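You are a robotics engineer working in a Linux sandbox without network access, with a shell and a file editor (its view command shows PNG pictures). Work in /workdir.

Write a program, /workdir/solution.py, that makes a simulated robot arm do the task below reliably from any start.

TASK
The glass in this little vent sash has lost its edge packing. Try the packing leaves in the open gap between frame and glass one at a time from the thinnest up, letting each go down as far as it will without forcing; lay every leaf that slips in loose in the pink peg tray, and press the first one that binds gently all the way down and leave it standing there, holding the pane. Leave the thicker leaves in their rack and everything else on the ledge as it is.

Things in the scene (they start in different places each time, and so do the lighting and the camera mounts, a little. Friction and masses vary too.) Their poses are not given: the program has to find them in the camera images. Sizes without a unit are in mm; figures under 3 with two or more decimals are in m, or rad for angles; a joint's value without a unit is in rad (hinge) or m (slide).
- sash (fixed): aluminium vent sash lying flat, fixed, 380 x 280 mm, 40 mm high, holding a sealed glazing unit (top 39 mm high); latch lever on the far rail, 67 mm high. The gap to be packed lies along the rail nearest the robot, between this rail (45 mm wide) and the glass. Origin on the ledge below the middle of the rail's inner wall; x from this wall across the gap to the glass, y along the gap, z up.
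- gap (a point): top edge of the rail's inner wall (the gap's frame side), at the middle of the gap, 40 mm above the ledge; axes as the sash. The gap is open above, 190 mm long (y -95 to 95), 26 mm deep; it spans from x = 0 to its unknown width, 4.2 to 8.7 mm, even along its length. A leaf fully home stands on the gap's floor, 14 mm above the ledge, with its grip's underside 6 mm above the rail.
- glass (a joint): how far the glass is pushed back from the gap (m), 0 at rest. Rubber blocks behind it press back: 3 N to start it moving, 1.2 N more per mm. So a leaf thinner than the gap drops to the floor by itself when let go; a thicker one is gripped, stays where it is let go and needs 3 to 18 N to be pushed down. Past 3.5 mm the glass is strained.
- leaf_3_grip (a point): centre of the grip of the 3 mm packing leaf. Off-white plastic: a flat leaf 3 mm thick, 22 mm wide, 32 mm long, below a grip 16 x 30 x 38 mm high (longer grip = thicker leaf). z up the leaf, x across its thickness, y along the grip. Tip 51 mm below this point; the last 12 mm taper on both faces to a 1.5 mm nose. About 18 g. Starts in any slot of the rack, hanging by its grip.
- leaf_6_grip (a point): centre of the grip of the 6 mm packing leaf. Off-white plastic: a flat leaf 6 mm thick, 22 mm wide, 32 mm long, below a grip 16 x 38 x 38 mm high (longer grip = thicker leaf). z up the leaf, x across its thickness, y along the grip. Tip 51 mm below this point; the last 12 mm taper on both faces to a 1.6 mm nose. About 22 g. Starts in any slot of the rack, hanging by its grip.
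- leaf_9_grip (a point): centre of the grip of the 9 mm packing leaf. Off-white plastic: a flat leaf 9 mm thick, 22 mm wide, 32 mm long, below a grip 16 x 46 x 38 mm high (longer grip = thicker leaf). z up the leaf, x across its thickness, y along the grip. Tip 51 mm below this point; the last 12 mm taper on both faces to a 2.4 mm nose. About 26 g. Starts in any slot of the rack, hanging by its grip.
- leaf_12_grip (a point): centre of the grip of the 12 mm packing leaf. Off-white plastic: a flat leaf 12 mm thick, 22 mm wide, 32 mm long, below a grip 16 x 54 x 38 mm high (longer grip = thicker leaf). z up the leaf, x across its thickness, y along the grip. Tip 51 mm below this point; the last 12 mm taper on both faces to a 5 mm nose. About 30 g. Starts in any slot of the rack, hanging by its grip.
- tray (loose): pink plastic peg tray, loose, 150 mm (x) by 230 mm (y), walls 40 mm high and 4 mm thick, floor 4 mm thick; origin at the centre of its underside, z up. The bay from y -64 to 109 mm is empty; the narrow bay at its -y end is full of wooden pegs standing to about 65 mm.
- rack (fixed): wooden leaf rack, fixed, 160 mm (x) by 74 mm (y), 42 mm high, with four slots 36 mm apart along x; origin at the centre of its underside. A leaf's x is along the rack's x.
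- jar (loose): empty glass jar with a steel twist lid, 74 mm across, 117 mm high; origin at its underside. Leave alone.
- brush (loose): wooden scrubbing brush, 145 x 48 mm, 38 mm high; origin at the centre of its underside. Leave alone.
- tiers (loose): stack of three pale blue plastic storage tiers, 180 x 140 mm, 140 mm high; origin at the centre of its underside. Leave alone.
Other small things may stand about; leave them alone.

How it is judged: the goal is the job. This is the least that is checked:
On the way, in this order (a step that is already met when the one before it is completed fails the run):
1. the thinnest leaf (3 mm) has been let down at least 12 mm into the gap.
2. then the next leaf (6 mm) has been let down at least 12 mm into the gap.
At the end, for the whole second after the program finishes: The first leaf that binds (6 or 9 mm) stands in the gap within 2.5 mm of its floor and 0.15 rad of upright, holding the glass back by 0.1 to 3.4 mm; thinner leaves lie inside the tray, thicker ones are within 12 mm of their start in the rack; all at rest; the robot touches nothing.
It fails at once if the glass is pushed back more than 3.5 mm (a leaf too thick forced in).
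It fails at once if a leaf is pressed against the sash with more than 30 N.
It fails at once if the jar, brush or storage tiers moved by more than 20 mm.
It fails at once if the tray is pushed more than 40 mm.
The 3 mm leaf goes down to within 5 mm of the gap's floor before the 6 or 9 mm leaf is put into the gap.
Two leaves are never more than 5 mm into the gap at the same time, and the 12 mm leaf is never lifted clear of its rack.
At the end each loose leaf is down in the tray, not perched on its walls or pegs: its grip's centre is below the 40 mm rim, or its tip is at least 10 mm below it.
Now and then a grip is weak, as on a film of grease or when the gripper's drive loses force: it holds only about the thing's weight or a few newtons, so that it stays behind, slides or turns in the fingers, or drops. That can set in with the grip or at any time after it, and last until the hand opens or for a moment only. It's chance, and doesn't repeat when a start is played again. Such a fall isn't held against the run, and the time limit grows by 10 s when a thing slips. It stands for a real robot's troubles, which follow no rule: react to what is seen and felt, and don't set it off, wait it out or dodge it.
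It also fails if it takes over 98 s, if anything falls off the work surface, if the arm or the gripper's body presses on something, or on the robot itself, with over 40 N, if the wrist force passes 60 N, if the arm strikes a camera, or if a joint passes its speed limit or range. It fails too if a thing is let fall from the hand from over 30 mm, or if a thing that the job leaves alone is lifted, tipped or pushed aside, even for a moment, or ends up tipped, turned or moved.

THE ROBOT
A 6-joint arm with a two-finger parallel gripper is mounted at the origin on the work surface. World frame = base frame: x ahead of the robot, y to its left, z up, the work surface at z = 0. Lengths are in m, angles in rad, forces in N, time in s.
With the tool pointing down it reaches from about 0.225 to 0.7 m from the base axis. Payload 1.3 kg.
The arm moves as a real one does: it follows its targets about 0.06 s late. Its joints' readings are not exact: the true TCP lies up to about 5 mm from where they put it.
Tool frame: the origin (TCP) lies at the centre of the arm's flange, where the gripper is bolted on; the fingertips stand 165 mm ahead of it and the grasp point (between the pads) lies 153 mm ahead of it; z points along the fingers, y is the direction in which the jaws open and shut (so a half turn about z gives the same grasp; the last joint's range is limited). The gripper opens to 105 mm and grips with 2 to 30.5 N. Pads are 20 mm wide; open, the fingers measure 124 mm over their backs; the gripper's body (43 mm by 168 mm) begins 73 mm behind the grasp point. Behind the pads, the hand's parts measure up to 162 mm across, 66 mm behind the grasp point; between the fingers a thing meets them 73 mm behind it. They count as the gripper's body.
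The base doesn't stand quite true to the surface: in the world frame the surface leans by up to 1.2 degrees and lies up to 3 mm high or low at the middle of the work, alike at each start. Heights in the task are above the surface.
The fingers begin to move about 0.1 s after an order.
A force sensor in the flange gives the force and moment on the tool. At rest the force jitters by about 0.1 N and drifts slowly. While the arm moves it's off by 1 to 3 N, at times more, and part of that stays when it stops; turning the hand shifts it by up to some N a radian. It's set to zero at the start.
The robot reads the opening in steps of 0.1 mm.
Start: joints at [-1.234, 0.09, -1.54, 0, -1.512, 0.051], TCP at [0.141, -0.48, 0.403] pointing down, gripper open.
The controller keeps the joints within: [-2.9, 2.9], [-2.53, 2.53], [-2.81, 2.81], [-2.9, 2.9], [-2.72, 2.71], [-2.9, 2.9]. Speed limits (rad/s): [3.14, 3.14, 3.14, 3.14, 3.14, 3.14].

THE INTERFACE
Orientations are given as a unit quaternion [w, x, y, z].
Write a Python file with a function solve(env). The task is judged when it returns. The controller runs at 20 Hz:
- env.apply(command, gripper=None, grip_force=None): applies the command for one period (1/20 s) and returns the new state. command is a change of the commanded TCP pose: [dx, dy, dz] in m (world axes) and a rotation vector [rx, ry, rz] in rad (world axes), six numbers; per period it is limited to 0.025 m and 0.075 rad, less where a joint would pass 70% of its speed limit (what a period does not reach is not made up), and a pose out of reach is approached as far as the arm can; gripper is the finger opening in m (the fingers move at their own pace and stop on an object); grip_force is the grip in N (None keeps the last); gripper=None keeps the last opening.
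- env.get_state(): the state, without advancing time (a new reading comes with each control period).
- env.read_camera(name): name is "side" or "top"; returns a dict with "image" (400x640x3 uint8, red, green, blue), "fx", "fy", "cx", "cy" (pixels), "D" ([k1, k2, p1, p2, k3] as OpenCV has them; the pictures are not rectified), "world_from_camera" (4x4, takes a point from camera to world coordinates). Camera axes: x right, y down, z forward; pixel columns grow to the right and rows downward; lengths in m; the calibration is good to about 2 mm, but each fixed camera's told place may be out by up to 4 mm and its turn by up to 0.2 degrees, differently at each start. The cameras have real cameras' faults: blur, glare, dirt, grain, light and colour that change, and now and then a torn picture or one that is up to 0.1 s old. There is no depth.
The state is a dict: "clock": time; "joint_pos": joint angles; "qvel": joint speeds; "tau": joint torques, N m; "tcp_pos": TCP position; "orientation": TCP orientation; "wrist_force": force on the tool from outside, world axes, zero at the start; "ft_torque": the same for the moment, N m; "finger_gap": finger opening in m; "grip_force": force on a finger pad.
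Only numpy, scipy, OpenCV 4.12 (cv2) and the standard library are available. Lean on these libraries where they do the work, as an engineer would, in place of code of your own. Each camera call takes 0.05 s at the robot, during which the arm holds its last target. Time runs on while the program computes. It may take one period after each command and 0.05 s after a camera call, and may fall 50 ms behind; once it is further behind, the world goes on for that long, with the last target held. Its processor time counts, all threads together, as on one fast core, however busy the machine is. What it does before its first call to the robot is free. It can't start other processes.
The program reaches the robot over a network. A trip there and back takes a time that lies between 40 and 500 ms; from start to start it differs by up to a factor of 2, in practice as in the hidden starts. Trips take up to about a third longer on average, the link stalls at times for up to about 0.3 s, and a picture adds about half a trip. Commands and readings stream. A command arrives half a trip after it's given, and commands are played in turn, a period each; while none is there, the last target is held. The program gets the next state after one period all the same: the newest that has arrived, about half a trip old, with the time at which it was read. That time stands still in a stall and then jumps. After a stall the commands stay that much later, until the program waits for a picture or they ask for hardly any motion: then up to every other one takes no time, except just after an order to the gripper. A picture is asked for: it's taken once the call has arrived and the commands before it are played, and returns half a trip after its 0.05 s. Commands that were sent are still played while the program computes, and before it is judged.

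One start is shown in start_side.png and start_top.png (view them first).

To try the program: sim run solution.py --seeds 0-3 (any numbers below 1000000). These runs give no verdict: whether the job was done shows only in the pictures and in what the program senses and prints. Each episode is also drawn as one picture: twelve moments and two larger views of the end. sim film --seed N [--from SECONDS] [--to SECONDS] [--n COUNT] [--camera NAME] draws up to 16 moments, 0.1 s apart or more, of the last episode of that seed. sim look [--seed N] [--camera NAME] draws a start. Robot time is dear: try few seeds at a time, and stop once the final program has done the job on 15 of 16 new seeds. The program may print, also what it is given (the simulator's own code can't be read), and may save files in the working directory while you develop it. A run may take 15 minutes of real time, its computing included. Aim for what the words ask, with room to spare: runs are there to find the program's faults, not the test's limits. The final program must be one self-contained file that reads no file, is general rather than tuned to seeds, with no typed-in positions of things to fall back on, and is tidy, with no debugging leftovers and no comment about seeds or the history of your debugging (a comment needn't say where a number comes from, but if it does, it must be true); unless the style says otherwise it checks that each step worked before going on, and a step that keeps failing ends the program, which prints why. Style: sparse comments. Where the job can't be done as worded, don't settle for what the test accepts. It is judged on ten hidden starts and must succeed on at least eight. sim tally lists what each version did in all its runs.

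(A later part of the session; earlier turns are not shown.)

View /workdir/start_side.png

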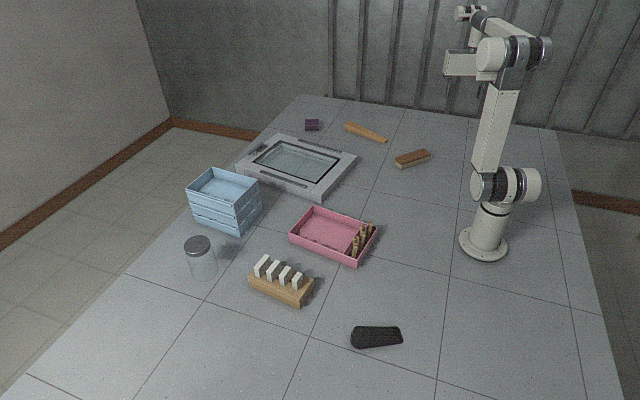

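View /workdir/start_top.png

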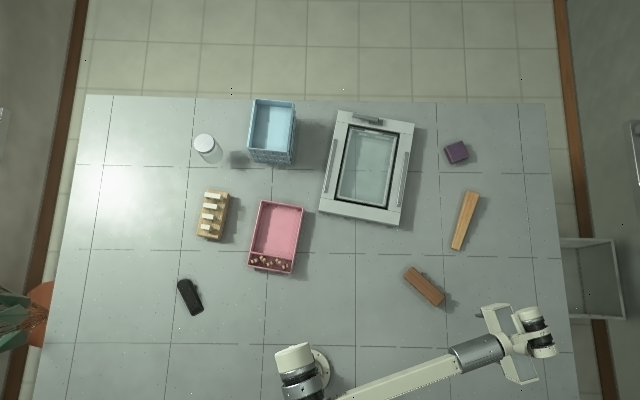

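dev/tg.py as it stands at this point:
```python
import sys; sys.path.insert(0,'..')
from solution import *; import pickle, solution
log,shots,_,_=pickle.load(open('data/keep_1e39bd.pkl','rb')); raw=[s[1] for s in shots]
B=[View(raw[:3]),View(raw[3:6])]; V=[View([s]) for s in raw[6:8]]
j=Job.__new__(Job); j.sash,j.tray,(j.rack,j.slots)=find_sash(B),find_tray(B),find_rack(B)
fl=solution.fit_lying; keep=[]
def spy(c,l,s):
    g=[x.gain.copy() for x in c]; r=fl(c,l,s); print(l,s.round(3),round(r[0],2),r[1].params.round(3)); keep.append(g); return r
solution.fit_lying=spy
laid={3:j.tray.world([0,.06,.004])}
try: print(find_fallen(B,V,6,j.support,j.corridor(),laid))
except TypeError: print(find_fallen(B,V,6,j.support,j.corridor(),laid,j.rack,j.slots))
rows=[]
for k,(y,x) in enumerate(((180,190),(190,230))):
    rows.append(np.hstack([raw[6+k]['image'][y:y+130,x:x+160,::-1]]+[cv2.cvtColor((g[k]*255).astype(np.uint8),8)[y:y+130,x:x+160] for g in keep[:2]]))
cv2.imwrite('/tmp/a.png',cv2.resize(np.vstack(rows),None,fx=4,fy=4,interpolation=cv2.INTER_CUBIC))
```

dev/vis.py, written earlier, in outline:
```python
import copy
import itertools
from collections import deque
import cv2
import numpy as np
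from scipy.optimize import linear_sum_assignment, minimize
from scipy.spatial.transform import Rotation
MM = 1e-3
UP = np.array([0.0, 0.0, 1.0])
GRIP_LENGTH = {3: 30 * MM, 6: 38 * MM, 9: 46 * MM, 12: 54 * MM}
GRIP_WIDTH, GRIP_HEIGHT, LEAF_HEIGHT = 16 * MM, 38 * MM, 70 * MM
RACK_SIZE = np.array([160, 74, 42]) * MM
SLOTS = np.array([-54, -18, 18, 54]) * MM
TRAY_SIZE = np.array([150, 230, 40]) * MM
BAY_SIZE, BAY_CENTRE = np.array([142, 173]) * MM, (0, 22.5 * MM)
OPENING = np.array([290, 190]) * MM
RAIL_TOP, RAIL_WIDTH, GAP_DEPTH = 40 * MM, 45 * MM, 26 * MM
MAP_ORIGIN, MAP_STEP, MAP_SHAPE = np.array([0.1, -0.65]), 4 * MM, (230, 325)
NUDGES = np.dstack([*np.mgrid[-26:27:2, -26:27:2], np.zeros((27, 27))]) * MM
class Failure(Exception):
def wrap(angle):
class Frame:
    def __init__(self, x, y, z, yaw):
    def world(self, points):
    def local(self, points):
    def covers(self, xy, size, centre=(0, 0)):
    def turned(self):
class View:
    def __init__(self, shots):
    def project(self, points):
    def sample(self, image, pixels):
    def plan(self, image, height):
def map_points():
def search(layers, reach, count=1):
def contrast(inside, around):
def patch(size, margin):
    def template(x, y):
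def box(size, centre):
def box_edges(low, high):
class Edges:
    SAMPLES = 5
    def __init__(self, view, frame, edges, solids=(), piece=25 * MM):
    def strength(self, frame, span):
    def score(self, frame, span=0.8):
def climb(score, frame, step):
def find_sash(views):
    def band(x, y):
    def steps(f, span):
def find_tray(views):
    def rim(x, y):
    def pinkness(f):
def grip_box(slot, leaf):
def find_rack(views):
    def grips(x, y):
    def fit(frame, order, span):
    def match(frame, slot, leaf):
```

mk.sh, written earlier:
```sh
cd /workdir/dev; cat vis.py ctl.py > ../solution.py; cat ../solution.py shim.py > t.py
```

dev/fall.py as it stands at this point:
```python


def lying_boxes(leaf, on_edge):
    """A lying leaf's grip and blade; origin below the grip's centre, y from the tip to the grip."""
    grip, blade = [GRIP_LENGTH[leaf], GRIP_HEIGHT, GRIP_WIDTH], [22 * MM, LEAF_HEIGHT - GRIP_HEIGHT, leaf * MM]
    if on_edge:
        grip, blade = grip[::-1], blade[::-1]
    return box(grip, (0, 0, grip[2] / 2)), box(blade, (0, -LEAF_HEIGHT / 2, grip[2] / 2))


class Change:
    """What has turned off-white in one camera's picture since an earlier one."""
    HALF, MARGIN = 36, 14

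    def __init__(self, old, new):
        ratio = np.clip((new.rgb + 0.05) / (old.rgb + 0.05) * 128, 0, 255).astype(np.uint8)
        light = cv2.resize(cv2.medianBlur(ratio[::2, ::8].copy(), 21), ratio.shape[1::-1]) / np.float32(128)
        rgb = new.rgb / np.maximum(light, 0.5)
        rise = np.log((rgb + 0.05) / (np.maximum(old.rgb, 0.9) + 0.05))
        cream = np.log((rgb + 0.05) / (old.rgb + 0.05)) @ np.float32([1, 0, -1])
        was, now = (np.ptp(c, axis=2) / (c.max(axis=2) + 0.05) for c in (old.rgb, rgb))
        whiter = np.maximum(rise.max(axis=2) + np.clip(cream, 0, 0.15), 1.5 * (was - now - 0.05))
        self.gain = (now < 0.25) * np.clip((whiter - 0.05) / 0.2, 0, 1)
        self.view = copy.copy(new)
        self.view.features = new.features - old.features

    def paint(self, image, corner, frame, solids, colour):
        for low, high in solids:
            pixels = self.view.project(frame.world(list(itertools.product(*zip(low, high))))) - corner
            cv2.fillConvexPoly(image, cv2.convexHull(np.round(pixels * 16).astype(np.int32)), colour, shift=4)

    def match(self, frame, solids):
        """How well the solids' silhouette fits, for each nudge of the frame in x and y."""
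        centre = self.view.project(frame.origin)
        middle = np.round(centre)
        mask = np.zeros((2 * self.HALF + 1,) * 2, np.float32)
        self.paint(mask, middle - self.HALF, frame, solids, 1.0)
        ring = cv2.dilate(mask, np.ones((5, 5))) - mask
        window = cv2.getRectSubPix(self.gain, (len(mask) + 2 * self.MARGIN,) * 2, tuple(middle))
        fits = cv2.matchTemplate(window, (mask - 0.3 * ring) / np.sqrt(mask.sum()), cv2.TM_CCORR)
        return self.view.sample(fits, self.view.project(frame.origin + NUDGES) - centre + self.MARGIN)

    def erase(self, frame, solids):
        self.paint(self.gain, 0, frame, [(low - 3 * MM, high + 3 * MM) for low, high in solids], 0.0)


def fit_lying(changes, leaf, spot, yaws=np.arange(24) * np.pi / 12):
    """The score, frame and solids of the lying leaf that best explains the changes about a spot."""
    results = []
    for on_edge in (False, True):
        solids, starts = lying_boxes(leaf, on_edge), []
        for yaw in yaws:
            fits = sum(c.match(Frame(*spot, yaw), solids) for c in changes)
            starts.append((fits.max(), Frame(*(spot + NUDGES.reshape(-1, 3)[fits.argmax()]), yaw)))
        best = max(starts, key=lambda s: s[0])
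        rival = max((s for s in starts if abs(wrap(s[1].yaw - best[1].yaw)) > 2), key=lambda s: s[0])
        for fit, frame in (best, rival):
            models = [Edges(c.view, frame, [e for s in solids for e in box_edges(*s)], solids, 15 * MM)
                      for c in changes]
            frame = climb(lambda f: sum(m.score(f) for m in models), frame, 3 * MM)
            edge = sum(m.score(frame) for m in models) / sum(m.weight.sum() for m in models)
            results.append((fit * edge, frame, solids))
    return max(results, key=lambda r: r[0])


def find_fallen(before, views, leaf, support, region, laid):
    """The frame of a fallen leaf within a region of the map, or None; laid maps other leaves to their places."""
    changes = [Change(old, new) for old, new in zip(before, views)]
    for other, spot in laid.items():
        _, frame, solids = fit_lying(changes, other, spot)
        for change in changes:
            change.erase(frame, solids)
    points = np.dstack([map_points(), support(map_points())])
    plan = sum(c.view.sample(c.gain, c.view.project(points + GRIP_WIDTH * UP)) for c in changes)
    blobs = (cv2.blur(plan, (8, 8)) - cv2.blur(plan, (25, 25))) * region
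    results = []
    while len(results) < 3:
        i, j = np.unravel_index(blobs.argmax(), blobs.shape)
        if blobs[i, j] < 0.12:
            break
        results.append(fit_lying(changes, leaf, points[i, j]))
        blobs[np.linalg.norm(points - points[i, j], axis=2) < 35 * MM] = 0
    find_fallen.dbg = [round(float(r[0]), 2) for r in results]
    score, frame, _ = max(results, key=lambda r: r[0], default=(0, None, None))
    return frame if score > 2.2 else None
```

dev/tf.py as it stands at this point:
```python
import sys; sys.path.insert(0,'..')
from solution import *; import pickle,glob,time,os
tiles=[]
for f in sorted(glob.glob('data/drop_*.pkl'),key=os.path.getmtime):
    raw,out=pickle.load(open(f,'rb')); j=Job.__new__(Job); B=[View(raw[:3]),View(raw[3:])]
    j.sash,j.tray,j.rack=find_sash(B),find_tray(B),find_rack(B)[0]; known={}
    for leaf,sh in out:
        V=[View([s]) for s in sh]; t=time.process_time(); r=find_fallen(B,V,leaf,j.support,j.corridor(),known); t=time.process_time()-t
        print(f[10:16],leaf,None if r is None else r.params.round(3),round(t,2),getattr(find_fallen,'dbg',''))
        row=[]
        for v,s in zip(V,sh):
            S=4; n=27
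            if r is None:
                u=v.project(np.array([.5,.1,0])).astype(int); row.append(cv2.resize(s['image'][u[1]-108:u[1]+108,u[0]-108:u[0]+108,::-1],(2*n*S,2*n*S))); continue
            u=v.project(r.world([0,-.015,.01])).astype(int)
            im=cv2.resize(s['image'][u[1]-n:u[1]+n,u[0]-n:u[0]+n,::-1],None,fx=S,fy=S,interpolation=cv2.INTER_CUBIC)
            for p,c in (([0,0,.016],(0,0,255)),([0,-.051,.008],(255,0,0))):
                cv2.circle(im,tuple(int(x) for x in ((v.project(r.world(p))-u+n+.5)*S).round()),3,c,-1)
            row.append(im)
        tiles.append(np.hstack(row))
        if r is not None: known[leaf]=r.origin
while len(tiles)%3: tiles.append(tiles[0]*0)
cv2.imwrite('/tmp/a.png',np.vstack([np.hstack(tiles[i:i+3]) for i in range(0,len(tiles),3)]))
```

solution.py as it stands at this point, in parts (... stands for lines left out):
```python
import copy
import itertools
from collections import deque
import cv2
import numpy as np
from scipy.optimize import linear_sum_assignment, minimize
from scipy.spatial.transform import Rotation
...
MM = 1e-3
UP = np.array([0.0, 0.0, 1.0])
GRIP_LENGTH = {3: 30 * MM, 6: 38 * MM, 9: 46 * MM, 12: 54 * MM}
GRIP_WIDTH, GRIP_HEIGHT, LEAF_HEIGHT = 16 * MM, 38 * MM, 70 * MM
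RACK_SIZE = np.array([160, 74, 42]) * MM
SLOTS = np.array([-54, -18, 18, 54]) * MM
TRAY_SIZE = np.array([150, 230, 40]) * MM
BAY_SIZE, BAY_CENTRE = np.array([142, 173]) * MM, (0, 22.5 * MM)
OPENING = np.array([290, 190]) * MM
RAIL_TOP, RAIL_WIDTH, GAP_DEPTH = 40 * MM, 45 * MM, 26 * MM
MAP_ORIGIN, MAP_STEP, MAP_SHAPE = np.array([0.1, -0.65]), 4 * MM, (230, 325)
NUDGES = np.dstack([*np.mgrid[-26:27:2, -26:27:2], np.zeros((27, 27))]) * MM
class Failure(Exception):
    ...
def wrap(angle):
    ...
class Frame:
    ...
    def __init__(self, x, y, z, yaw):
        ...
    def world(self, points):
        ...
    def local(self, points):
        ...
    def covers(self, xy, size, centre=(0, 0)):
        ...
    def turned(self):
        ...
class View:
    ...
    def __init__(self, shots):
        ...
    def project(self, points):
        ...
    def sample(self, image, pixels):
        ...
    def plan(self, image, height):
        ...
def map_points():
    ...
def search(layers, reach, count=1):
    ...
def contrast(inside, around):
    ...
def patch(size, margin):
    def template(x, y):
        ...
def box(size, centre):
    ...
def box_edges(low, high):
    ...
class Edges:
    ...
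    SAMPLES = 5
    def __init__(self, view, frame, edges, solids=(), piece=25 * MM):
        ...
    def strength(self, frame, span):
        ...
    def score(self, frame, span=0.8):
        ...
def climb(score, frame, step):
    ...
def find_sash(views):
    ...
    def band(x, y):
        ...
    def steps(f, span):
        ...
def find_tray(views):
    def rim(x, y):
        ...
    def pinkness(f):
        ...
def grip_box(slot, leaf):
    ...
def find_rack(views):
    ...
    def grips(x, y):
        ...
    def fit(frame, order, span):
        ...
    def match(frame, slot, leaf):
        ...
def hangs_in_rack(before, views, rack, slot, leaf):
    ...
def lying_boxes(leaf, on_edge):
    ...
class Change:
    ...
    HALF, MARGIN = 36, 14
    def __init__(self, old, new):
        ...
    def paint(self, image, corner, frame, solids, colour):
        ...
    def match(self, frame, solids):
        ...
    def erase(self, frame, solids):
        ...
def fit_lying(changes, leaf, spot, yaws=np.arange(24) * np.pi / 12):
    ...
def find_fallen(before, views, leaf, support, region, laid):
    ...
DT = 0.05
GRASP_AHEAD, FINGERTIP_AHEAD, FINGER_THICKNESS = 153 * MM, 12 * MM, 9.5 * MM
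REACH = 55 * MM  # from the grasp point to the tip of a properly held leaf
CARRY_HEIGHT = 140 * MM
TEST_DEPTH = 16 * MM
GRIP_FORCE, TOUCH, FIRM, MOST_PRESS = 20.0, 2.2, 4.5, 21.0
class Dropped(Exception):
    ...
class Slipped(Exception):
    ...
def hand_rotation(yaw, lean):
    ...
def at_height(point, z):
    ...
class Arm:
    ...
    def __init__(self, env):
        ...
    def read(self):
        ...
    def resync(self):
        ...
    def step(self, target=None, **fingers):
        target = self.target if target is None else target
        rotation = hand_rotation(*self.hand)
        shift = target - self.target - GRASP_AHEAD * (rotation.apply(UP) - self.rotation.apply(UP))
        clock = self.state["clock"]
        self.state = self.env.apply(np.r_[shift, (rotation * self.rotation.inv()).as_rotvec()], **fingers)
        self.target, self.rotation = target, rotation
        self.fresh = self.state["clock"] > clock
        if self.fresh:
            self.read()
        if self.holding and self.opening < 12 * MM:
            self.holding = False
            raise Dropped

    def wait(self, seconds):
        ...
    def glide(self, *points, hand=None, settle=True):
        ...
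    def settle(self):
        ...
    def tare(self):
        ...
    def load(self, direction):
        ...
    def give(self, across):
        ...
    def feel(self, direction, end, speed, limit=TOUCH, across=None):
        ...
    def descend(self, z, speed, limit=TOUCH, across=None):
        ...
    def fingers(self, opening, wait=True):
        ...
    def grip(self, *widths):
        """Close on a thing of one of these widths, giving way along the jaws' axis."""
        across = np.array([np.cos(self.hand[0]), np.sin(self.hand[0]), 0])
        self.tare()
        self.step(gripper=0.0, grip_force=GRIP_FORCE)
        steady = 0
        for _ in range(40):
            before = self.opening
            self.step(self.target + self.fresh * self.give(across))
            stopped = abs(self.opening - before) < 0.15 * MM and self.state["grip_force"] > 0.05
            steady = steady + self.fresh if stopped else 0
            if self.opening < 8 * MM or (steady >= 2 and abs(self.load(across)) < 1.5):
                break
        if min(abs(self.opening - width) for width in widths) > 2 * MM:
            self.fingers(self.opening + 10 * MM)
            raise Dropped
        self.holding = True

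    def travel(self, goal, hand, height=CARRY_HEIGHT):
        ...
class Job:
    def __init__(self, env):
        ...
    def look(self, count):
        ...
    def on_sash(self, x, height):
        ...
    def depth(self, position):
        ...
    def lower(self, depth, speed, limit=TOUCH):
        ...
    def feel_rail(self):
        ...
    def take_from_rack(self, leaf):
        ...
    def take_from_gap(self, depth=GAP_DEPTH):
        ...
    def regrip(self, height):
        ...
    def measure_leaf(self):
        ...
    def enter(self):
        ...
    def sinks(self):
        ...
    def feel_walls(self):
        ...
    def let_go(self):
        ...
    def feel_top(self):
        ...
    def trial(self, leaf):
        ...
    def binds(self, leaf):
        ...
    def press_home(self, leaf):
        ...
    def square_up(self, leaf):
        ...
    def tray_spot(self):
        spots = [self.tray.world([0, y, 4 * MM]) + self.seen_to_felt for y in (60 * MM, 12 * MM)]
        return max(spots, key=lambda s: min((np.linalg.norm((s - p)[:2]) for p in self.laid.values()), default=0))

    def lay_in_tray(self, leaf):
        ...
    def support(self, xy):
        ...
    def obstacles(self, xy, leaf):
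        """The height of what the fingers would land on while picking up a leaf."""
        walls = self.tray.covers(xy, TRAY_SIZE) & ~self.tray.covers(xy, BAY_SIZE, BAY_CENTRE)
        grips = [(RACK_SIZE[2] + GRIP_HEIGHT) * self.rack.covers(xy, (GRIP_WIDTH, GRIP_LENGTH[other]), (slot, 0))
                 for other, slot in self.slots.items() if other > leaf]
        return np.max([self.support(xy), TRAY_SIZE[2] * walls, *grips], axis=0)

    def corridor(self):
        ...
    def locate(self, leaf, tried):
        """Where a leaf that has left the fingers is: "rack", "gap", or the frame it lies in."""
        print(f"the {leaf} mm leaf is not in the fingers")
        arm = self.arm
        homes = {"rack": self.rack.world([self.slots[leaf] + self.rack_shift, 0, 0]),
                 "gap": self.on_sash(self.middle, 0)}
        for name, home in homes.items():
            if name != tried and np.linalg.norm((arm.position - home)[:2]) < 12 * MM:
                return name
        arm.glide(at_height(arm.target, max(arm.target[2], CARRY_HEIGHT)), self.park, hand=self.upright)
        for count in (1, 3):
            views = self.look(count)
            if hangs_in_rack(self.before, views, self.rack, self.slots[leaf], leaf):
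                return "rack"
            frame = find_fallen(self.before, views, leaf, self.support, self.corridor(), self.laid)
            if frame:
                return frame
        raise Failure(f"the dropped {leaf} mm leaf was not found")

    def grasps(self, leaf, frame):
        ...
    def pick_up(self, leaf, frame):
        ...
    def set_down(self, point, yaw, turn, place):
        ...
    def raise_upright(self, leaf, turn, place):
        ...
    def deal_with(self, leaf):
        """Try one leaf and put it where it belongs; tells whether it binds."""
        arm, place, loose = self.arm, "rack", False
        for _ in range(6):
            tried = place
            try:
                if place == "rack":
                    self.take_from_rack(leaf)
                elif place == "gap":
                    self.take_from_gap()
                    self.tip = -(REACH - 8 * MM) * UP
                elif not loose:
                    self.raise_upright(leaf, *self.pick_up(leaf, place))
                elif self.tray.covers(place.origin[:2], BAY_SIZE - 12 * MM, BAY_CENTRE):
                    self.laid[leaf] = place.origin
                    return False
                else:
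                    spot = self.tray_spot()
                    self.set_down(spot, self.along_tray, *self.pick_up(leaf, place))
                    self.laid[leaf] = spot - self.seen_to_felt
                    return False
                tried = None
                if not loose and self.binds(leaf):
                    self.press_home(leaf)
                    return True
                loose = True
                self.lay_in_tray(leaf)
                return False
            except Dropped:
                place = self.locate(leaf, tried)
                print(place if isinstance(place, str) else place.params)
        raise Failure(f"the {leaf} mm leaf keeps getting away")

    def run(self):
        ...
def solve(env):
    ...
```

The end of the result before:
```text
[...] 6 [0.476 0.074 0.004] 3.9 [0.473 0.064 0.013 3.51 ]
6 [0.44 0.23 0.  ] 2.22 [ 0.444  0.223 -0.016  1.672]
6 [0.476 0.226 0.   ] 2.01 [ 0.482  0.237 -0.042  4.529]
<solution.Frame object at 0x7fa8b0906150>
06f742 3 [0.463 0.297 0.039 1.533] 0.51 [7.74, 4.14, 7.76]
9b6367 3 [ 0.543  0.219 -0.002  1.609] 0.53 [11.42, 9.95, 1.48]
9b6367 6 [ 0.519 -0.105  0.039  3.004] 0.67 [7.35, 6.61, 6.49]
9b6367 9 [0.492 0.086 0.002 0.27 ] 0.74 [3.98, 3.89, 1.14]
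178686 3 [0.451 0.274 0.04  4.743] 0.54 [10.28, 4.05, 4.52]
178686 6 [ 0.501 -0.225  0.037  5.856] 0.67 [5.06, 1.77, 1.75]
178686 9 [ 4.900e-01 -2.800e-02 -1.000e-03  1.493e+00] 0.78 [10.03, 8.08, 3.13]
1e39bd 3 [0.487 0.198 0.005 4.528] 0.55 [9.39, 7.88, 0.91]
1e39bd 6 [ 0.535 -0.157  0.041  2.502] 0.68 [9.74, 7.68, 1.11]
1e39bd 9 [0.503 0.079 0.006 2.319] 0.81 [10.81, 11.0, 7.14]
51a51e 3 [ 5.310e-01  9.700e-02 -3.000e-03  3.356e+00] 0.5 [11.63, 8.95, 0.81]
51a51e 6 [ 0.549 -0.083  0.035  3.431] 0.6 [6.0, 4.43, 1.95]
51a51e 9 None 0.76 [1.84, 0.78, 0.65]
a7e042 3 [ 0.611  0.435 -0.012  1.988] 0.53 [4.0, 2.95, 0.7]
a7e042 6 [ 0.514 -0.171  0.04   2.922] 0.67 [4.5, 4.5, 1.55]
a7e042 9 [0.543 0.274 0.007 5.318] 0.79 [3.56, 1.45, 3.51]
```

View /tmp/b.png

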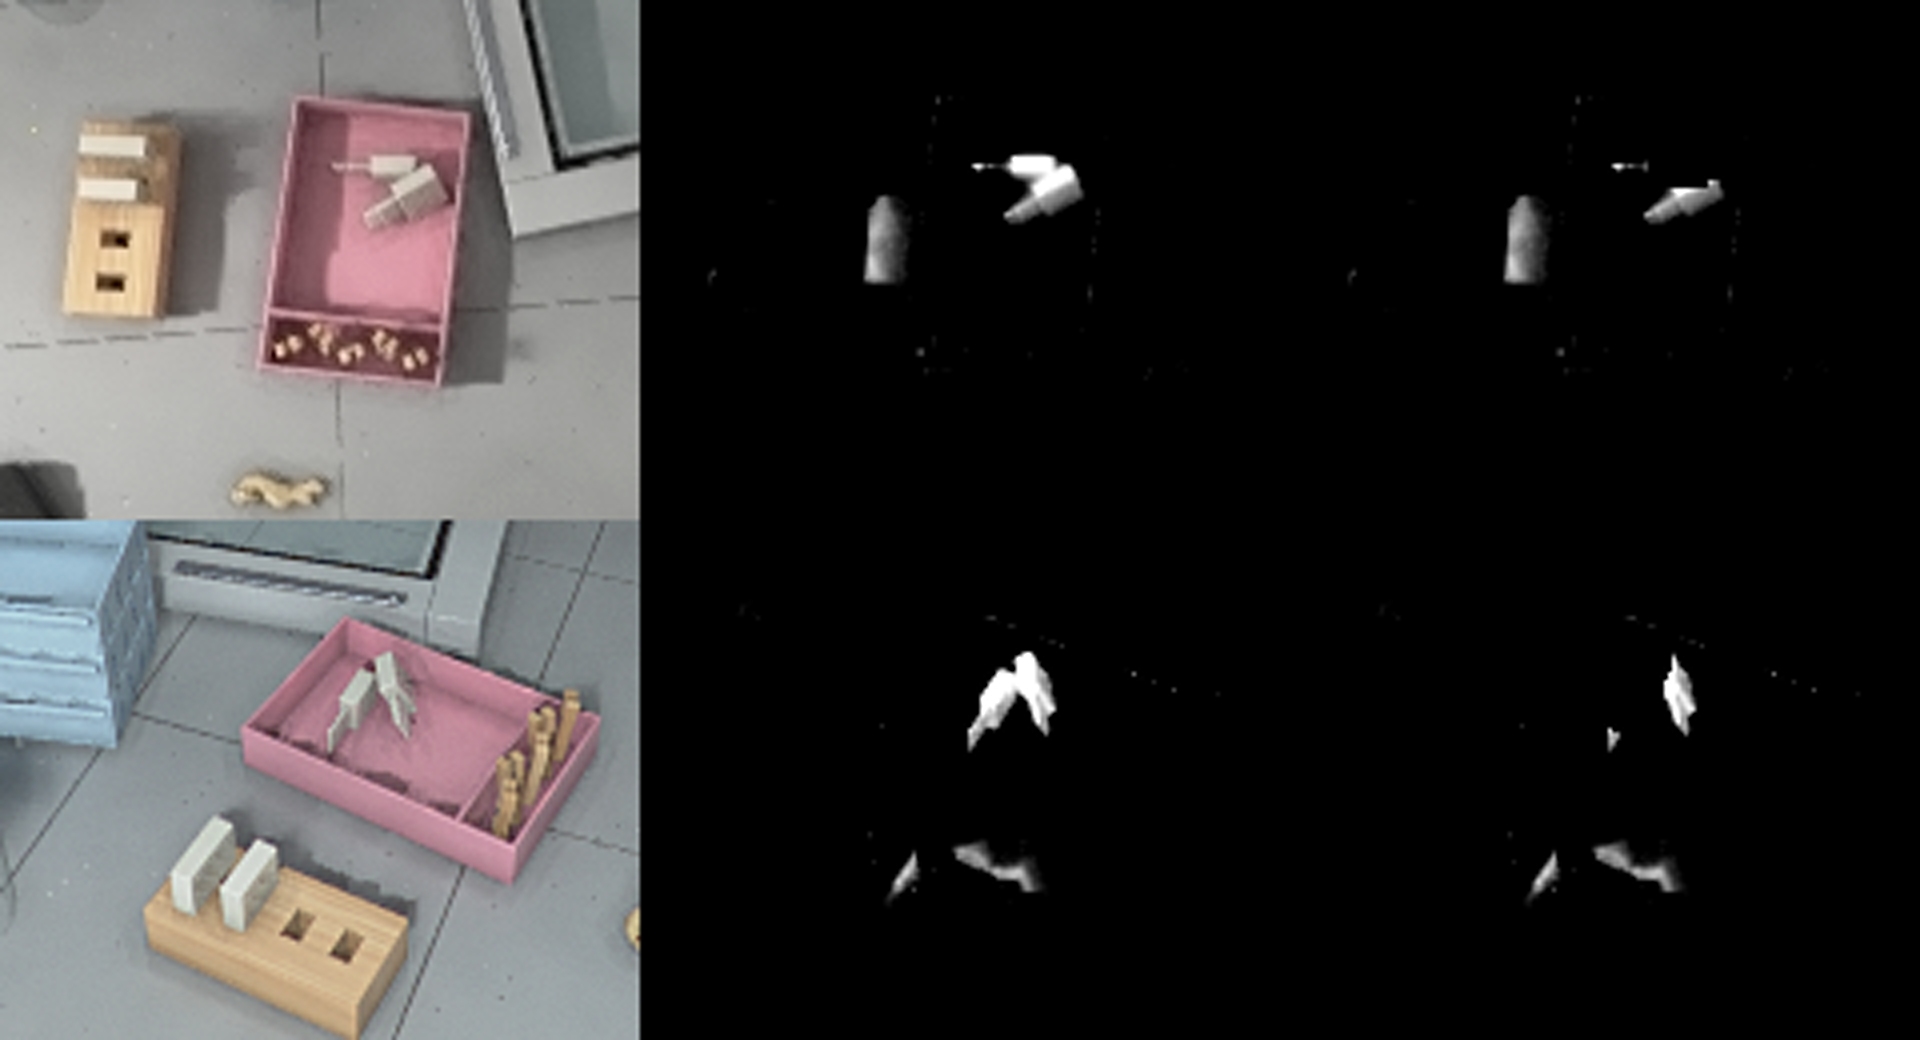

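```bash
cd /workdir/dev; python3 - <<'E'
s=open('fall.py').read()
def rep(a,b):
    global s
    assert a in s,a
    s=s.replace(a,b)
rep('''        ratio = np.clip((new.rgb + 0.05) / (old.rgb + 0.05) * 128, 0, 255).astype(np.uint8)
        light = cv2.resize(cv2.medianBlur(ratio[::2, ::8].copy(), 21), ratio.shape[1::-1]) / np.float32(128)
        rgb = new.rgb / np.maximum(light, 0.5)
        rise = np.log((rgb + 0.05) / (np.maximum(old.rgb, 0.9) + 0.05))
''','''        rgb = new.rgb / np.maximum(surroundings((new.rgb + 0.05) / (old.rgb + 0.05)), 0.5)
        unshaded = np.maximum(old.rgb, np.maximum(surroundings(old.grey), 0.9)[..., None])
        rise = np.log((rgb + 0.05) / (unshaded + 0.05))
''')
rep('''class Change:''','''def surroundings(image):
    """A median over a window that is wide and low, as flicker comes in rows."""
    coarse = np.clip(image[::2, ::8] * 128, 0, 255).astype(np.uint8)
    return cv2.resize(cv2.medianBlur(coarse, 21), image.shape[1::-1]) / np.float32(128)


class Change:''')
rep("def fit_lying(changes, leaf, spot, yaws=np.arange(24) * np.pi / 12):","def fit_lying(changes, leaf, spot, yaws):")
rep('''        best = max(starts, key=lambda s: s[0])
        rival = max((s for s in starts if abs(wrap(s[1].yaw - best[1].yaw)) > 2), key=lambda s: s[0])
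        for fit, frame in (best, rival):
''','''        starts.sort(key=lambda s: -s[0])
        reversed_ = [s for s in starts if abs(wrap(s[1].yaw - starts[0][1].yaw)) > 2]
        for fit, frame in starts[:1] + reversed_[:1]:
''')
rep('''    for other, spot in laid.items():
        _, frame, solids = fit_lying(changes, other, spot)
''','''    for other, place in laid.items():
        _, frame, solids = fit_lying(changes, other, place.origin, place.yaw + np.array([-0.2, 0, 0.2]))
''')
rep("fit_lying(changes, leaf, points[i, j])","fit_lying(changes, leaf, points[i, j], np.arange(24) * np.pi / 12)")
rep("to their places","to their frames")
open('fall.py','w').write(s)
s=open('ctl.py').read()
rep("np.linalg.norm((s - p)[:2]) for p in self.laid.values()","np.linalg.norm((s - p.origin)[:2]) for p in self.laid.values()")
rep('''            raise Dropped
        self.laid[leaf] = spot - self.seen_to_felt
''','''            raise Dropped
        self.laid[leaf] = Frame(*spot, yaw + np.pi * (away > 0))
''')
rep("self.laid[leaf] = place.origin","self.laid[leaf] = place")
rep('''                    spot = self.tray_spot()
                    self.set_down(spot, self.along_tray, *self.pick_up(leaf, place))
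                    self.laid[leaf] = spot - self.seen_to_felt
''','''                    self.laid[leaf] = self.set_down(self.tray_spot(), self.along_tray, *self.pick_up(leaf, place))
''')
rep("self.park, hand=self.upright)","self.park, hand=(np.clip(arm.hand[0], 0, 1.5), 0.0))")
rep('''        return np.max([self.support(xy), TRAY_SIZE[2] * walls, *grips], axis=0)''','''        laid = [30 * MM * frame.covers(xy, (24 * MM, LEAF_HEIGHT), (0, -16 * MM)) for frame in self.laid.values()]
        return np.max([self.support(xy), TRAY_SIZE[2] * walls, *grips, *laid], axis=0)''')
open('ctl.py','w').write(s)
E
sed -i 's/known\[leaf\]=r.origin/known[leaf]=r/' tf.py; sed -i 's/laid={3:.*/laid={3:Frame(*j.tray.world([0,.06,.004]),j.tray.yaw%np.pi+np.pi\/2)}/' tg.py
sh mk.sh; python3 tg.py; OMP_NUM_THREADS=1 python3 tf.py; sed -i '/find_fallen.dbg/d' fall.py;  sh mk.sh; cd ..; sim run dev/t.py --seeds 20-25 | grep -v drawn
```

```text
06f742 3 [0.462 0.298 0.041 1.524] 0.56 [7.41, 4.07, 3.49]
9b6367 3 [ 0.543  0.219 -0.002  1.609] 0.46 [10.68, 9.32]
9b6367 6 [ 0.519 -0.105  0.038  3.01 ] 0.62 [6.53, 5.79, 5.84]
9b6367 9 [ 4.940e-01  6.200e-02 -2.000e-03  3.342e+00] 0.48 [3.9, 3.92]
178686 3 [0.451 0.274 0.04  4.743] 0.59 [9.04, 4.41, 3.86]
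178686 6 [ 0.501 -0.225  0.037  5.856] 0.66 [5.04, 0.99, 1.1]
178686 9 [ 4.900e-01 -2.800e-02 -1.000e-03  1.493e+00] 0.68 [9.72, 7.9, 2.39]
1e39bd 3 [0.487 0.198 0.005 4.529] 0.44 [8.77, 7.43]
1e39bd 6 [ 0.535 -0.157  0.041  2.502] 0.65 [9.71, 7.65, 0.66]
1e39bd 9 [0.503 0.079 0.006 2.319] 0.66 [10.59, 10.77, 6.94]
51a51e 3 [ 5.310e-01  9.700e-02 -3.000e-03  3.357e+00] 0.46 [11.34, 9.52]
51a51e 6 [ 0.549 -0.083  0.035  3.431] 0.62 [5.8, 4.3, 1.16]
51a51e 9 None 0.4 [1.09]
a7e042 3 [ 0.611  0.435 -0.012  1.986] 0.46 [3.4, 2.6]
a7e042 6 [ 0.514 -0.171  0.04   2.909] 0.61 [4.09, 3.58, 4.14]
a7e042 9 [0.543 0.274 0.006 5.307] 0.71 [2.17, 1.45, 2.53]
seed 20: ran (73.73 s, 0.77 s of it while the program computed)
  peaks (forces smoothed over 0.04 s; joint_speed as a share of its limit): {'wrist_N': 14.53, 'joint_speed': 0.6}
  printed:
    err 0.0009228649910920815
    the 3 mm leaf is loose and lies in the tray -0.04728252978394913
    the 6 mm leaf is loose and lies in the tray -0.055
    home 0.026206973577731163 11.695819399738571
    the 9 mm leaf binds and stands in the gap
    283c6f feel_rail@1.7 take_from_rack@9.1 measure_leaf@14.0 enter@18.7 sinks@20.6 feel_walls@22.3 lay_in_tray@23.6 take_from_rack@28.5 measure_leaf@32.5 enter@36.9 sinks@38.8 trial@40.5 let_go@40.9 feel_top@41.9 take_from_gap@44.0 sinks@46.8 lay_in_tray@47.2 take_from_rack@51.5 measure_leaf@55.9 enter@60.1 sinks@62.0 trial@62.4 let_go@65.4 feel_top@66.4 press_home@68.2 @71.7
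    middle 0.0013737223313936237 width 0.006097252187068266 rail 0.034971019574138576 shift -0.002840634052247326
seed 21: ran (64.04 s, 0.74 s of it while the program computed)
  peaks (forces smoothed over 0.04 s; joint_speed as a share of its limit): {'wrist_N': 15.13, 'joint_speed': 0.48}
  printed:
    err 0.008462794577743415
    the 3 mm leaf is loose and lies in the tray -0.055027554129380665
    the 6 mm leaf is loose and lies in the tray -0.054786342256591056
    home 0.026221714520534872 11.157936826149719
    the 9 mm leaf binds and stands in the gap
    8eb61b feel_rail@1.8 take_from_rack@9.5 measure_leaf@14.4 enter@18.7 sinks@20.6 feel_walls@22.3 lay_in_tray@23.9 take_from_rack@27.8 measure_leaf@31.7 enter@35.8 sinks@37.6 lay_in_tray@39.3 take_from_rack@43.4 measure_leaf@47.3 enter@51.8 sinks@53.8 trial@54.3 let_go@56.3 feel_top@57.3 press_home@59.2 @62.0
    middle 0.009345241738042064 width 0.006932693413405588 rail 0.035103660021953684 shift 0.005887443339046816
seed 22: ran (73.67 s, 0.76 s of it while the program computed)
  peaks (forces smoothed over 0.04 s; joint_speed as a share of its limit): {'wrist_N': 19.21, 'joint_speed': 0.6}
  printed:
    err 0.00364806822354963
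    the 3 mm leaf is not in the fingers
    rack
    the 3 mm leaf is loose and lies in the tray -0.0620225213128066
    the 6 mm leaf is loose and lies in the tray -0.05489397752680701
    home 0.026169406001493534 12.995055509831593
    the 9 mm leaf binds and stands in the gap
    83d74f feel_rail@2.1 take_from_rack@10.4 measure_leaf@15.6 take_from_rack@16.0 measure_leaf@19.5 enter@23.7 sinks@25.6 feel_walls@27.4 lay_in_tray@29.0 take_from_rack@33.3 measure_leaf@37.5 enter@42.0 sinks@44.0 lay_in_tray@45.9 take_from_rack@50.4 measure_leaf@54.8 enter@59.2 sinks@61.1 trial@61.5 let_go@64.4 feel_top@65.6 press_home@67.6 @71.5
    middle 0.004371891072919595 width 0.006173849056440608 rail 0.0347817008769848 shift 0.001476301923546624
seed 23: ran (63.85 s, 0.72 s of it while the program computed)
  peaks (forces smoothed over 0.04 s; joint_speed as a share of its limit): {'wrist_N': 12.71, 'joint_speed': 0.55}
  printed:
    err 0.0007766047682015676
    the 3 mm leaf is loose and lies in the tray -0.05469247656365532
    the 6 mm leaf is loose and lies in the tray -0.05495079893230785
    home 0.026226588441904813 10.357862202357522
    the 9 mm leaf binds and stands in the gap
    87eda6 feel_rail@1.6 take_from_rack@8.9 measure_leaf@13.9 enter@18.1 sinks@20.0 feel_walls@21.7 lay_in_tray@23.2 take_from_rack@27.6 measure_leaf@31.6 enter@35.8 sinks@37.9 lay_in_tray@39.6 take_from_rack@44.2 measure_leaf@48.2 enter@52.5 sinks@54.4 trial@54.9 let_go@56.3 feel_top@57.4 press_home@59.4 @61.9
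    middle 0.0016248143331045084 width 0.0069338720041487055 rail 0.03507950903031205 shift -0.0013179441113973858
seed 24: ran (69.38 s, 0.78 s of it while the program computed)
  peaks (forces smoothed over 0.04 s; joint_speed as a share of its limit): {'wrist_N': 14.32, 'joint_speed': 0.54}
  printed:
    err 0.0068718291659569
    the 3 mm leaf is loose and lies in the tray -0.05478329691426852
    the 6 mm leaf is loose and lies in the tray -0.054775695778990593
    the 9 mm leaf is not in the fingers
    rack
    home 0.02618571013480503 10.187039836648975
    the 9 mm leaf binds and stands in the gap
    97133d feel_rail@1.9 take_from_rack@9.8 measure_leaf@14.7 enter@19.0 sinks@20.9 feel_walls@22.9 lay_in_tray@24.4 take_from_rack@28.9 measure_leaf@32.9 enter@37.3 sinks@39.1 lay_in_tray@40.9 take_from_rack@45.2 measure_leaf@49.2 take_from_rack@49.9 measure_leaf@53.3 enter@57.7 sinks@59.6 trial@60.0 let_go@61.8 feel_top@62.9 press_home@64.8 @67.4
    middle 0.0076573473648916274 width 0.006715786898973155 rail 0.034996943847112424 shift 0.004765154751925694
seed 25: ran (47.04 s, 0.74 s of it while the program computed)
  peaks (forces smoothed over 0.04 s; joint_speed as a share of its limit): {'wrist_N': 15.32, 'joint_speed': 0.42}
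  printed:
    err 0.006502681100373722
    the 3 mm leaf is loose and lies in the tray -0.054719400952713645
    home 0.02627589182676407 9.761310711816206
    the 6 mm leaf binds and stands in the gap
    9eb9f7 feel_rail@1.6 take_from_rack@9.5 measure_leaf@14.3 enter@18.6 sinks@20.4 feel_walls@22.1 lay_in_tray@23.1 take_from_rack@27.5 measure_leaf@31.4 enter@35.9 sinks@37.9 trial@38.5 let_go@39.9 feel_top@41.0 press_home@42.9 @45.0
    middle 0.005869941317826655 width 0.004081899628788741 rail 0.03475896997247614 shift 0.004103022501000725
6 run
Traceback (most recent call last):
  File "/workdir/dev/tg.py", line 11, in <module>
    try: print(find_fallen(B,V,6,j.support,j.corridor(),laid))
               ~~~~~~~~~~~^^^^^^^^^^^^^^^^^^^^^^^^^^^^^^^^^^^
  File "/workdir/dev/../solution.py", line 364, in find_fallen
    _, frame, solids = fit_lying(changes, other, place.origin, place.yaw + np.array([-0.2, 0, 0.2]))
                       ~~~~~~~~~^^^^^^^^^^^^^^^^^^^^^^^^^^^^^^^^^^^^^^^^^^^^^^^^^^^^^^^^^^^^^^^^^^^^
TypeError: spy() takes 3 positional arguments but 4 were given

During handling of the above exception, another exception occurred:

Traceback (most recent call last):
  File "/workdir/dev/tg.py", line 12, in <module>
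    except TypeError: print(find_fallen(B,V,6,j.support,j.corridor(),laid,j.rack,j.slots))
                            ~~~~~~~~~~~^^^^^^^^^^^^^^^^^^^^^^^^^^^^^^^^^^^^^^^^^^^^^^^^^^
TypeError: find_fallen() takes 6 positional arguments but 8 were given
```

```bash
cd /workdir/dev; cat > pl2.py <<'E'
import pickle,sys,numpy as np
from vis import Frame
log,shots,sash,rack=pickle.load(open(f'data/run_{sys.argv[1]}.pkl','rb'))[:4]
S=Frame(*sash[:2],0,sash[3]); t0,t1,st=float(sys.argv[2]),float(sys.argv[3]),int(sys.argv[4])
for i,(tag,t,c,p,f,m,g,gf,q,tau) in enumerate(log):
    if i%st==0 and t0<=t<=t1:
        c,p,f,m=S.local(c)*1e3,S.local(p)*1e3,f@S.axes,m@S.axes
        print(f'{tag[:8]:8s}{t:6.2f} cx{c[0]:6.2f} cz{c[2]:6.1f} | x{p[0]:6.2f} z{p[2]:6.1f} | Fx{f[0]:5.1f} Fz{f[2]:5.1f} My{m[1]:6.2f} | {g*1e3:.1f} {gf:.1f}')
E
python3 pl2.py 83d74f 60.7 65 2; python3 pl2.py 83d74f 67.2 71.2 2;  python3 pl2.py 83d74f 71.2 72 1
```

```text
enter    60.73 cx  4.37 cz  87.6 | x  4.42 z  89.8 | Fx -0.0 Fz  0.4 My  0.02 | 15.9 20.0
enter    60.81 cx  4.37 cz  86.1 | x  4.40 z  88.5 | Fx -0.2 Fz -0.3 My  0.03 | 15.9 20.0
enter    60.92 cx  4.37 cz  84.6 | x  4.39 z  86.8 | Fx  0.2 Fz  0.2 My  0.00 | 15.9 20.0
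enter    61.00 cx  4.37 cz  83.1 | x  4.38 z  85.6 | Fx -0.2 Fz -0.4 My  0.04 | 15.9 20.0
sinks    61.13 cx  4.37 cz  81.6 | x  4.39 z  83.6 | Fx -0.3 Fz  0.9 My  0.02 | 15.9 20.0
sinks    61.21 cx  4.37 cz  80.3 | x  4.38 z  82.5 | Fx -0.1 Fz  0.1 My  0.04 | 15.9 20.0
sinks    61.33 cx  4.37 cz  79.0 | x  4.44 z  81.5 | Fx -1.7 Fz  3.5 My  0.44 | 15.9 20.0
sinks    61.42 cx  4.20 cz  78.3 | x  4.63 z  80.8 | Fx -2.9 Fz  5.2 My  0.60 | 15.9 20.0
trial    61.51 cx  4.44 cz  82.0 | x  4.80 z  79.8 | Fx -2.7 Fz  5.7 My  0.58 | 15.9 20.0
trial    61.62 cx  4.08 cz  81.4 | x  4.82 z  79.6 | Fx -2.6 Fz  6.6 My  0.57 | 15.9 20.0
trial    61.73 cx  3.74 cz  80.8 | x  4.59 z  79.7 | Fx  0.8 Fz  4.5 My -0.24 | 15.9 20.0
trial    61.83 cx  3.82 cz  80.1 | x  4.57 z  79.7 | Fx  1.3 Fz  4.3 My -0.28 | 15.9 20.0
trial    61.93 cx  3.96 cz  79.4 | x  4.57 z  79.7 | Fx  1.2 Fz  4.2 My -0.28 | 15.9 20.0
trial    62.00 cx  4.11 cz  78.7 | x  4.57 z  79.7 | Fx  1.1 Fz  4.1 My -0.29 | 15.9 20.0
trial    62.13 cx  4.26 cz  78.0 | x  4.58 z  79.7 | Fx  0.8 Fz  4.4 My -0.21 | 15.9 20.0
trial    62.23 cx  4.38 cz  77.3 | x  4.67 z  79.7 | Fx -0.7 Fz  5.3 My  0.11 | 15.9 20.0
trial    62.33 cx  4.37 cz  76.6 | x  4.73 z  79.6 | Fx -1.7 Fz  7.6 My  0.30 | 15.9 20.0
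trial    62.42 cx  4.24 cz  76.1 | x  4.76 z  79.5 | Fx -2.1 Fz  7.7 My  0.40 | 15.9 20.0
trial    62.52 cx  4.01 cz  75.6 | x  4.81 z  79.2 | Fx -2.4 Fz  8.0 My  0.38 | 15.9 20.0
trial    62.63 cx  3.79 cz  75.1 | x  4.83 z  78.9 | Fx -2.4 Fz  8.8 My  0.37 | 15.9 20.0
trial    62.73 cx  3.58 cz  74.7 | x  4.87 z  78.7 | Fx -2.2 Fz  9.2 My  0.36 | 15.9 20.0
trial    62.83 cx  3.38 cz  74.3 | x  4.90 z  78.4 | Fx -2.0 Fz  9.3 My  0.33 | 15.9 20.0
trial    62.92 cx  3.19 cz  73.9 | x  4.93 z  78.2 | Fx -1.9 Fz 10.4 My  0.35 | 15.9 20.0
trial    63.02 cx  3.01 cz  73.6 | x  4.97 z  78.0 | Fx -1.9 Fz 10.0 My  0.28 | 15.9 20.0
trial    63.12 cx  2.86 cz  73.2 | x  4.98 z  77.8 | Fx -2.0 Fz 11.0 My  0.33 | 15.9 20.0
trial    63.23 cx  2.68 cz  72.9 | x  4.98 z  77.6 | Fx -1.6 Fz 11.0 My  0.30 | 15.9 20.0
trial    63.31 cx  2.54 cz  72.7 | x  5.01 z  77.2 | Fx -0.3 Fz  8.7 My  0.02 | 15.9 20.0
trial    63.42 cx  2.50 cz  72.3 | x  5.03 z  77.0 | Fx -0.6 Fz 10.4 My  0.05 | 15.9 20.0
trial    63.52 cx  2.49 cz  72.0 | x  5.03 z  76.7 | Fx -0.2 Fz  8.8 My -0.06 | 15.9 20.0
trial    63.61 cx  2.49 cz  71.6 | x  5.04 z  76.6 | Fx -0.4 Fz  9.5 My  0.02 | 15.9 20.0
trial    63.71 cx  2.49 cz  71.2 | x  5.06 z  76.6 | Fx -0.7 Fz 10.0 My  0.08 | 15.9 20.0
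trial    63.82 cx  2.48 cz  70.9 | x  5.07 z  76.4 | Fx -1.3 Fz 10.9 My  0.16 | 15.9 20.0
trial    63.92 cx  2.42 cz  70.6 | x  5.01 z  75.8 | Fx  0.6 Fz  7.9 My -0.17 | 15.9 20.0
trial    64.02 cx  2.47 cz  70.1 | x  5.02 z  75.7 | Fx  0.6 Fz  8.0 My -0.11 | 15.9 20.0
trial    64.12 cx  2.49 cz  69.6 | x  5.03 z  75.5 | Fx  0.1 Fz  7.9 My -0.06 | 15.9 20.0
trial    64.21 cx  2.49 cz  69.1 | x  5.04 z  75.0 | Fx  0.6 Fz  8.1 My -0.14 | 15.9 20.0
trial    64.30 cx  2.53 cz  68.7 | x  5.06 z  74.5 | Fx  1.0 Fz  8.1 My -0.19 | 15.9 20.0
let_go   64.43 cx  2.60 cz  68.2 | x  5.08 z  73.8 | Fx  0.7 Fz  7.4 My -0.18 | 15.9 20.0
let_go   64.53 cx  2.60 cz  68.2 | x  5.09 z  73.2 | Fx  0.6 Fz  7.0 My -0.17 | 15.9 20.0
let_go   64.62 cx  2.60 cz  68.2 | x  5.11 z  73.1 | Fx  0.8 Fz  7.6 My -0.17 | 15.9 20.0
let_go   64.72 cx  2.60 cz  68.2 | x  2.37 z  69.1 | Fx  0.2 Fz  0.8 My  0.04 | 27.8 0.0
let_go   64.83 cx  2.60 cz  68.2 | x  1.41 z  67.3 | Fx -0.3 Fz -0.1 My  0.04 | 31.4 0.0
let_go   64.92 cx  2.89 cz  76.3 | x  1.39 z  67.0 | Fx  0.2 Fz -0.1 My  0.03 | 31.8 0.0
feel_top 67.22 cx  4.37 cz 100.8 | x  4.41 z 103.5 | Fx -0.3 Fz  1.5 My -0.03 | 0.4 0.0
feel_top 67.30 cx  4.37 cz  99.2 | x  4.39 z 102.1 | Fx  0.0 Fz  0.6 My -0.01 | 0.4 0.0
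feel_top 67.42 cx  4.37 cz  97.6 | x  4.39 z 100.2 | Fx  0.3 Fz  1.5 My -0.02 | 0.4 0.0
feel_top 67.53 cx  4.37 cz  96.0 | x  5.17 z  99.9 | Fx -0.8 Fz  6.7 My  0.13 | 0.4 2.7
press_ho 67.62 cx  4.81 cz 100.2 | x  5.92 z  99.8 | Fx -1.6 Fz  8.3 My  0.18 | 0.4 3.7
press_ho 67.73 cx  4.74 cz  99.7 | x  5.06 z  99.5 | Fx  0.2 Fz  5.2 My  0.04 | 0.4 2.0
press_ho 67.83 cx  4.69 cz  99.2 | x  4.90 z  99.5 | Fx  0.4 Fz  4.3 My -0.06 | 0.4 1.7
press_ho 67.92 cx  4.69 cz  98.5 | x  4.89 z  99.5 | Fx -0.1 Fz  4.4 My -0.06 | 0.4 1.7
press_ho 68.03 cx  4.69 cz  97.8 | x  4.90 z  99.5 | Fx  0.1 Fz  4.4 My -0.03 | 0.4 1.7
press_ho 68.12 cx  4.69 cz  97.1 | x  5.01 z  99.5 | Fx  0.1 Fz  6.9 My  0.05 | 0.4 3.0
press_ho 68.22 cx  4.69 cz  96.5 | x  5.26 z  99.4 | Fx -0.7 Fz  8.4 My  0.15 | 0.4 3.7
press_ho 68.33 cx  4.65 cz  96.0 | x  5.55 z  99.3 | Fx -1.2 Fz  9.1 My  0.19 | 0.4 4.0
press_ho 68.42 cx  4.57 cz  95.6 | x  5.74 z  99.0 | Fx -1.1 Fz  8.8 My  0.20 | 0.4 4.0
press_ho 68.51 cx  4.48 cz  95.2 | x  5.89 z  98.9 | Fx -1.0 Fz  8.8 My  0.20 | 0.4 4.0
press_ho 68.63 cx  4.39 cz  94.8 | x  6.12 z  98.7 | Fx -1.4 Fz  8.9 My  0.20 | 0.4 3.9
press_ho 68.72 cx  4.29 cz  94.4 | x  6.31 z  98.7 | Fx -1.6 Fz  9.2 My  0.20 | 0.4 4.0
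press_ho 68.83 cx  4.19 cz  94.0 | x  6.30 z  98.3 | Fx -1.4 Fz  9.5 My  0.21 | 0.4 4.1
press_ho 68.92 cx  4.09 cz  93.6 | x  6.19 z  97.9 | Fx -1.4 Fz  9.4 My  0.21 | 0.4 3.9
press_ho 69.03 cx  3.99 cz  93.2 | x  6.03 z  97.4 | Fx -1.5 Fz  9.7 My  0.22 | 0.4 4.0
press_ho 69.11 cx  3.88 cz  92.8 | x  5.95 z  97.1 | Fx -1.1 Fz  9.5 My  0.24 | 0.4 4.0
press_ho 69.23 cx  3.76 cz  92.5 | x  5.82 z  96.6 | Fx -1.7 Fz  9.1 My  0.22 | 0.4 3.9
press_ho 69.32 cx  3.64 cz  92.1 | x  5.70 z  96.2 | Fx -1.6 Fz  8.9 My  0.25 | 0.4 3.8
press_ho 69.42 cx  3.51 cz  91.7 | x  5.60 z  95.8 | Fx -1.3 Fz  8.8 My  0.24 | 0.4 3.9
press_ho 69.53 cx  3.39 cz  91.3 | x  5.42 z  95.3 | Fx -1.6 Fz  8.6 My  0.27 | 0.4 3.8
press_ho 69.62 cx  3.26 cz  90.8 | x  5.27 z  94.9 | Fx -1.7 Fz  8.3 My  0.26 | 0.4 3.8
press_ho 69.71 cx  3.12 cz  90.4 | x  5.18 z  94.6 | Fx -1.8 Fz  8.3 My  0.27 | 0.4 3.8
press_ho 69.83 cx  2.98 cz  90.0 | x  5.02 z  94.0 | Fx -1.6 Fz  8.0 My  0.23 | 0.4 3.6
press_ho 69.93 cx  2.85 cz  89.6 | x  4.89 z  93.5 | Fx -1.3 Fz  7.9 My  0.20 | 0.4 3.7
press_ho 70.03 cx  2.76 cz  89.2 | x  4.84 z  93.2 | Fx -1.6 Fz  8.1 My  0.18 | 0.4 3.7
press_ho 70.12 cx  2.67 cz  88.8 | x  4.81 z  92.9 | Fx -1.3 Fz  8.5 My  0.14 | 0.4 3.7
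press_ho 70.21 cx  2.61 cz  88.4 | x  4.79 z  92.6 | Fx -1.5 Fz  8.5 My  0.14 | 0.4 3.7
press_ho 70.32 cx  2.55 cz  88.0 | x  4.75 z  92.2 | Fx -1.2 Fz  8.5 My  0.12 | 0.4 3.7
press_ho 70.42 cx  2.50 cz  87.7 | x  4.73 z  91.9 | Fx -1.3 Fz  8.7 My  0.10 | 0.4 3.7
press_ho 70.53 cx  2.46 cz  87.3 | x  4.70 z  91.5 | Fx -1.5 Fz  8.3 My  0.12 | 0.4 3.7
press_ho 70.60 cx  2.42 cz  86.9 | x  4.70 z  91.2 | Fx -1.2 Fz  8.7 My  0.12 | 0.4 3.8
press_ho 70.68 cx  2.38 cz  86.6 | x  4.69 z  91.0 | Fx -1.2 Fz  9.1 My  0.10 | 0.4 3.8
press_ho 70.68 cx  2.35 cz  86.2 | x  4.69 z  91.0 | Fx -1.2 Fz  9.1 My  0.10 | 0.4 3.8
press_ho 70.92 cx  2.35 cz  86.2 | x  4.76 z  90.7 | Fx -2.1 Fz 10.2 My  0.24 | 0.4 4.6
press_ho 71.03 cx  2.23 cz  85.9 | x  4.79 z  90.7 | Fx -2.3 Fz 10.8 My  0.30 | 0.4 4.8
press_ho 71.12 cx  2.07 cz  85.7 | x  4.83 z  90.7 | Fx -2.4 Fz 11.0 My  0.33 | 0.4 4.9
press_ho 71.22 cx  1.89 cz  85.4 | x  4.85 z  90.7 | Fx -2.2 Fz 12.1 My  0.36 | 0.4 5.5
press_ho 71.28 cx  1.79 cz  85.3 | x  4.86 z  90.6 | Fx -2.5 Fz 12.9 My  0.38 | 0.4 5.9
press_ho 71.33 cx  1.68 cz  85.2 | x  4.88 z  90.6 | Fx -2.7 Fz 13.4 My  0.40 | 0.4 6.0
press_ho 71.38 cx  1.57 cz  85.1 | x  4.88 z  90.6 | Fx -2.6 Fz 13.3 My  0.41 | 0.4 6.2
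press_ho 71.42 cx  1.45 cz  85.1 | x  4.90 z  90.6 | Fx -2.6 Fz 13.9 My  0.44 | 0.4 6.6
press_ho 71.48 cx  1.33 cz  85.1 | x  4.91 z  90.5 | Fx -3.1 Fz 14.8 My  0.43 | 0.4 6.8
         71.53 cx  4.88 cz  91.1 | x  4.93 z  90.5 | Fx -2.7 Fz 15.6 My  0.45 | 0.4 7.1
         71.58 cx  4.88 cz  93.2 | x  4.93 z  90.5 | Fx -2.7 Fz 16.0 My  0.44 | 0.4 7.4
         71.63 cx  4.88 cz  99.3 | x  4.93 z  90.5 | Fx -2.8 Fz 16.1 My  0.43 | 0.4 7.5
         71.68 cx  4.88 cz 108.2 | x  4.51 z  90.7 | Fx -0.4 Fz  1.7 My -0.04 | 0.4 0.0
         71.72 cx  4.88 cz 118.4 | x  3.95 z  91.0 | Fx -0.4 Fz  1.4 My -0.05 | 0.4 0.0
         71.78 cx  4.88 cz 128.3 | x  2.08 z  92.1 | Fx -0.5 Fz  0.6 My -0.03 | 0.4 0.0
         71.83 cx  4.88 cz 136.0 | x  0.70 z  96.5 | Fx -0.5 Fz -0.2 My -0.00 | 0.4 0.0
         71.88 cx  4.88 cz 140.4 | x  0.57 z 103.5 | Fx -0.0 Fz  0.6 My  0.00 | 0.4 0.0
         71.91 cx  4.88 cz 141.1 | x  0.95 z 110.3 | Fx -0.7 Fz  0.2 My -0.04 | 0.4 0.0
         71.98 cx  4.88 cz 141.1 | x  2.30 z 125.6 | Fx -0.4 Fz  1.7 My  0.01 | 0.4 0.0
```

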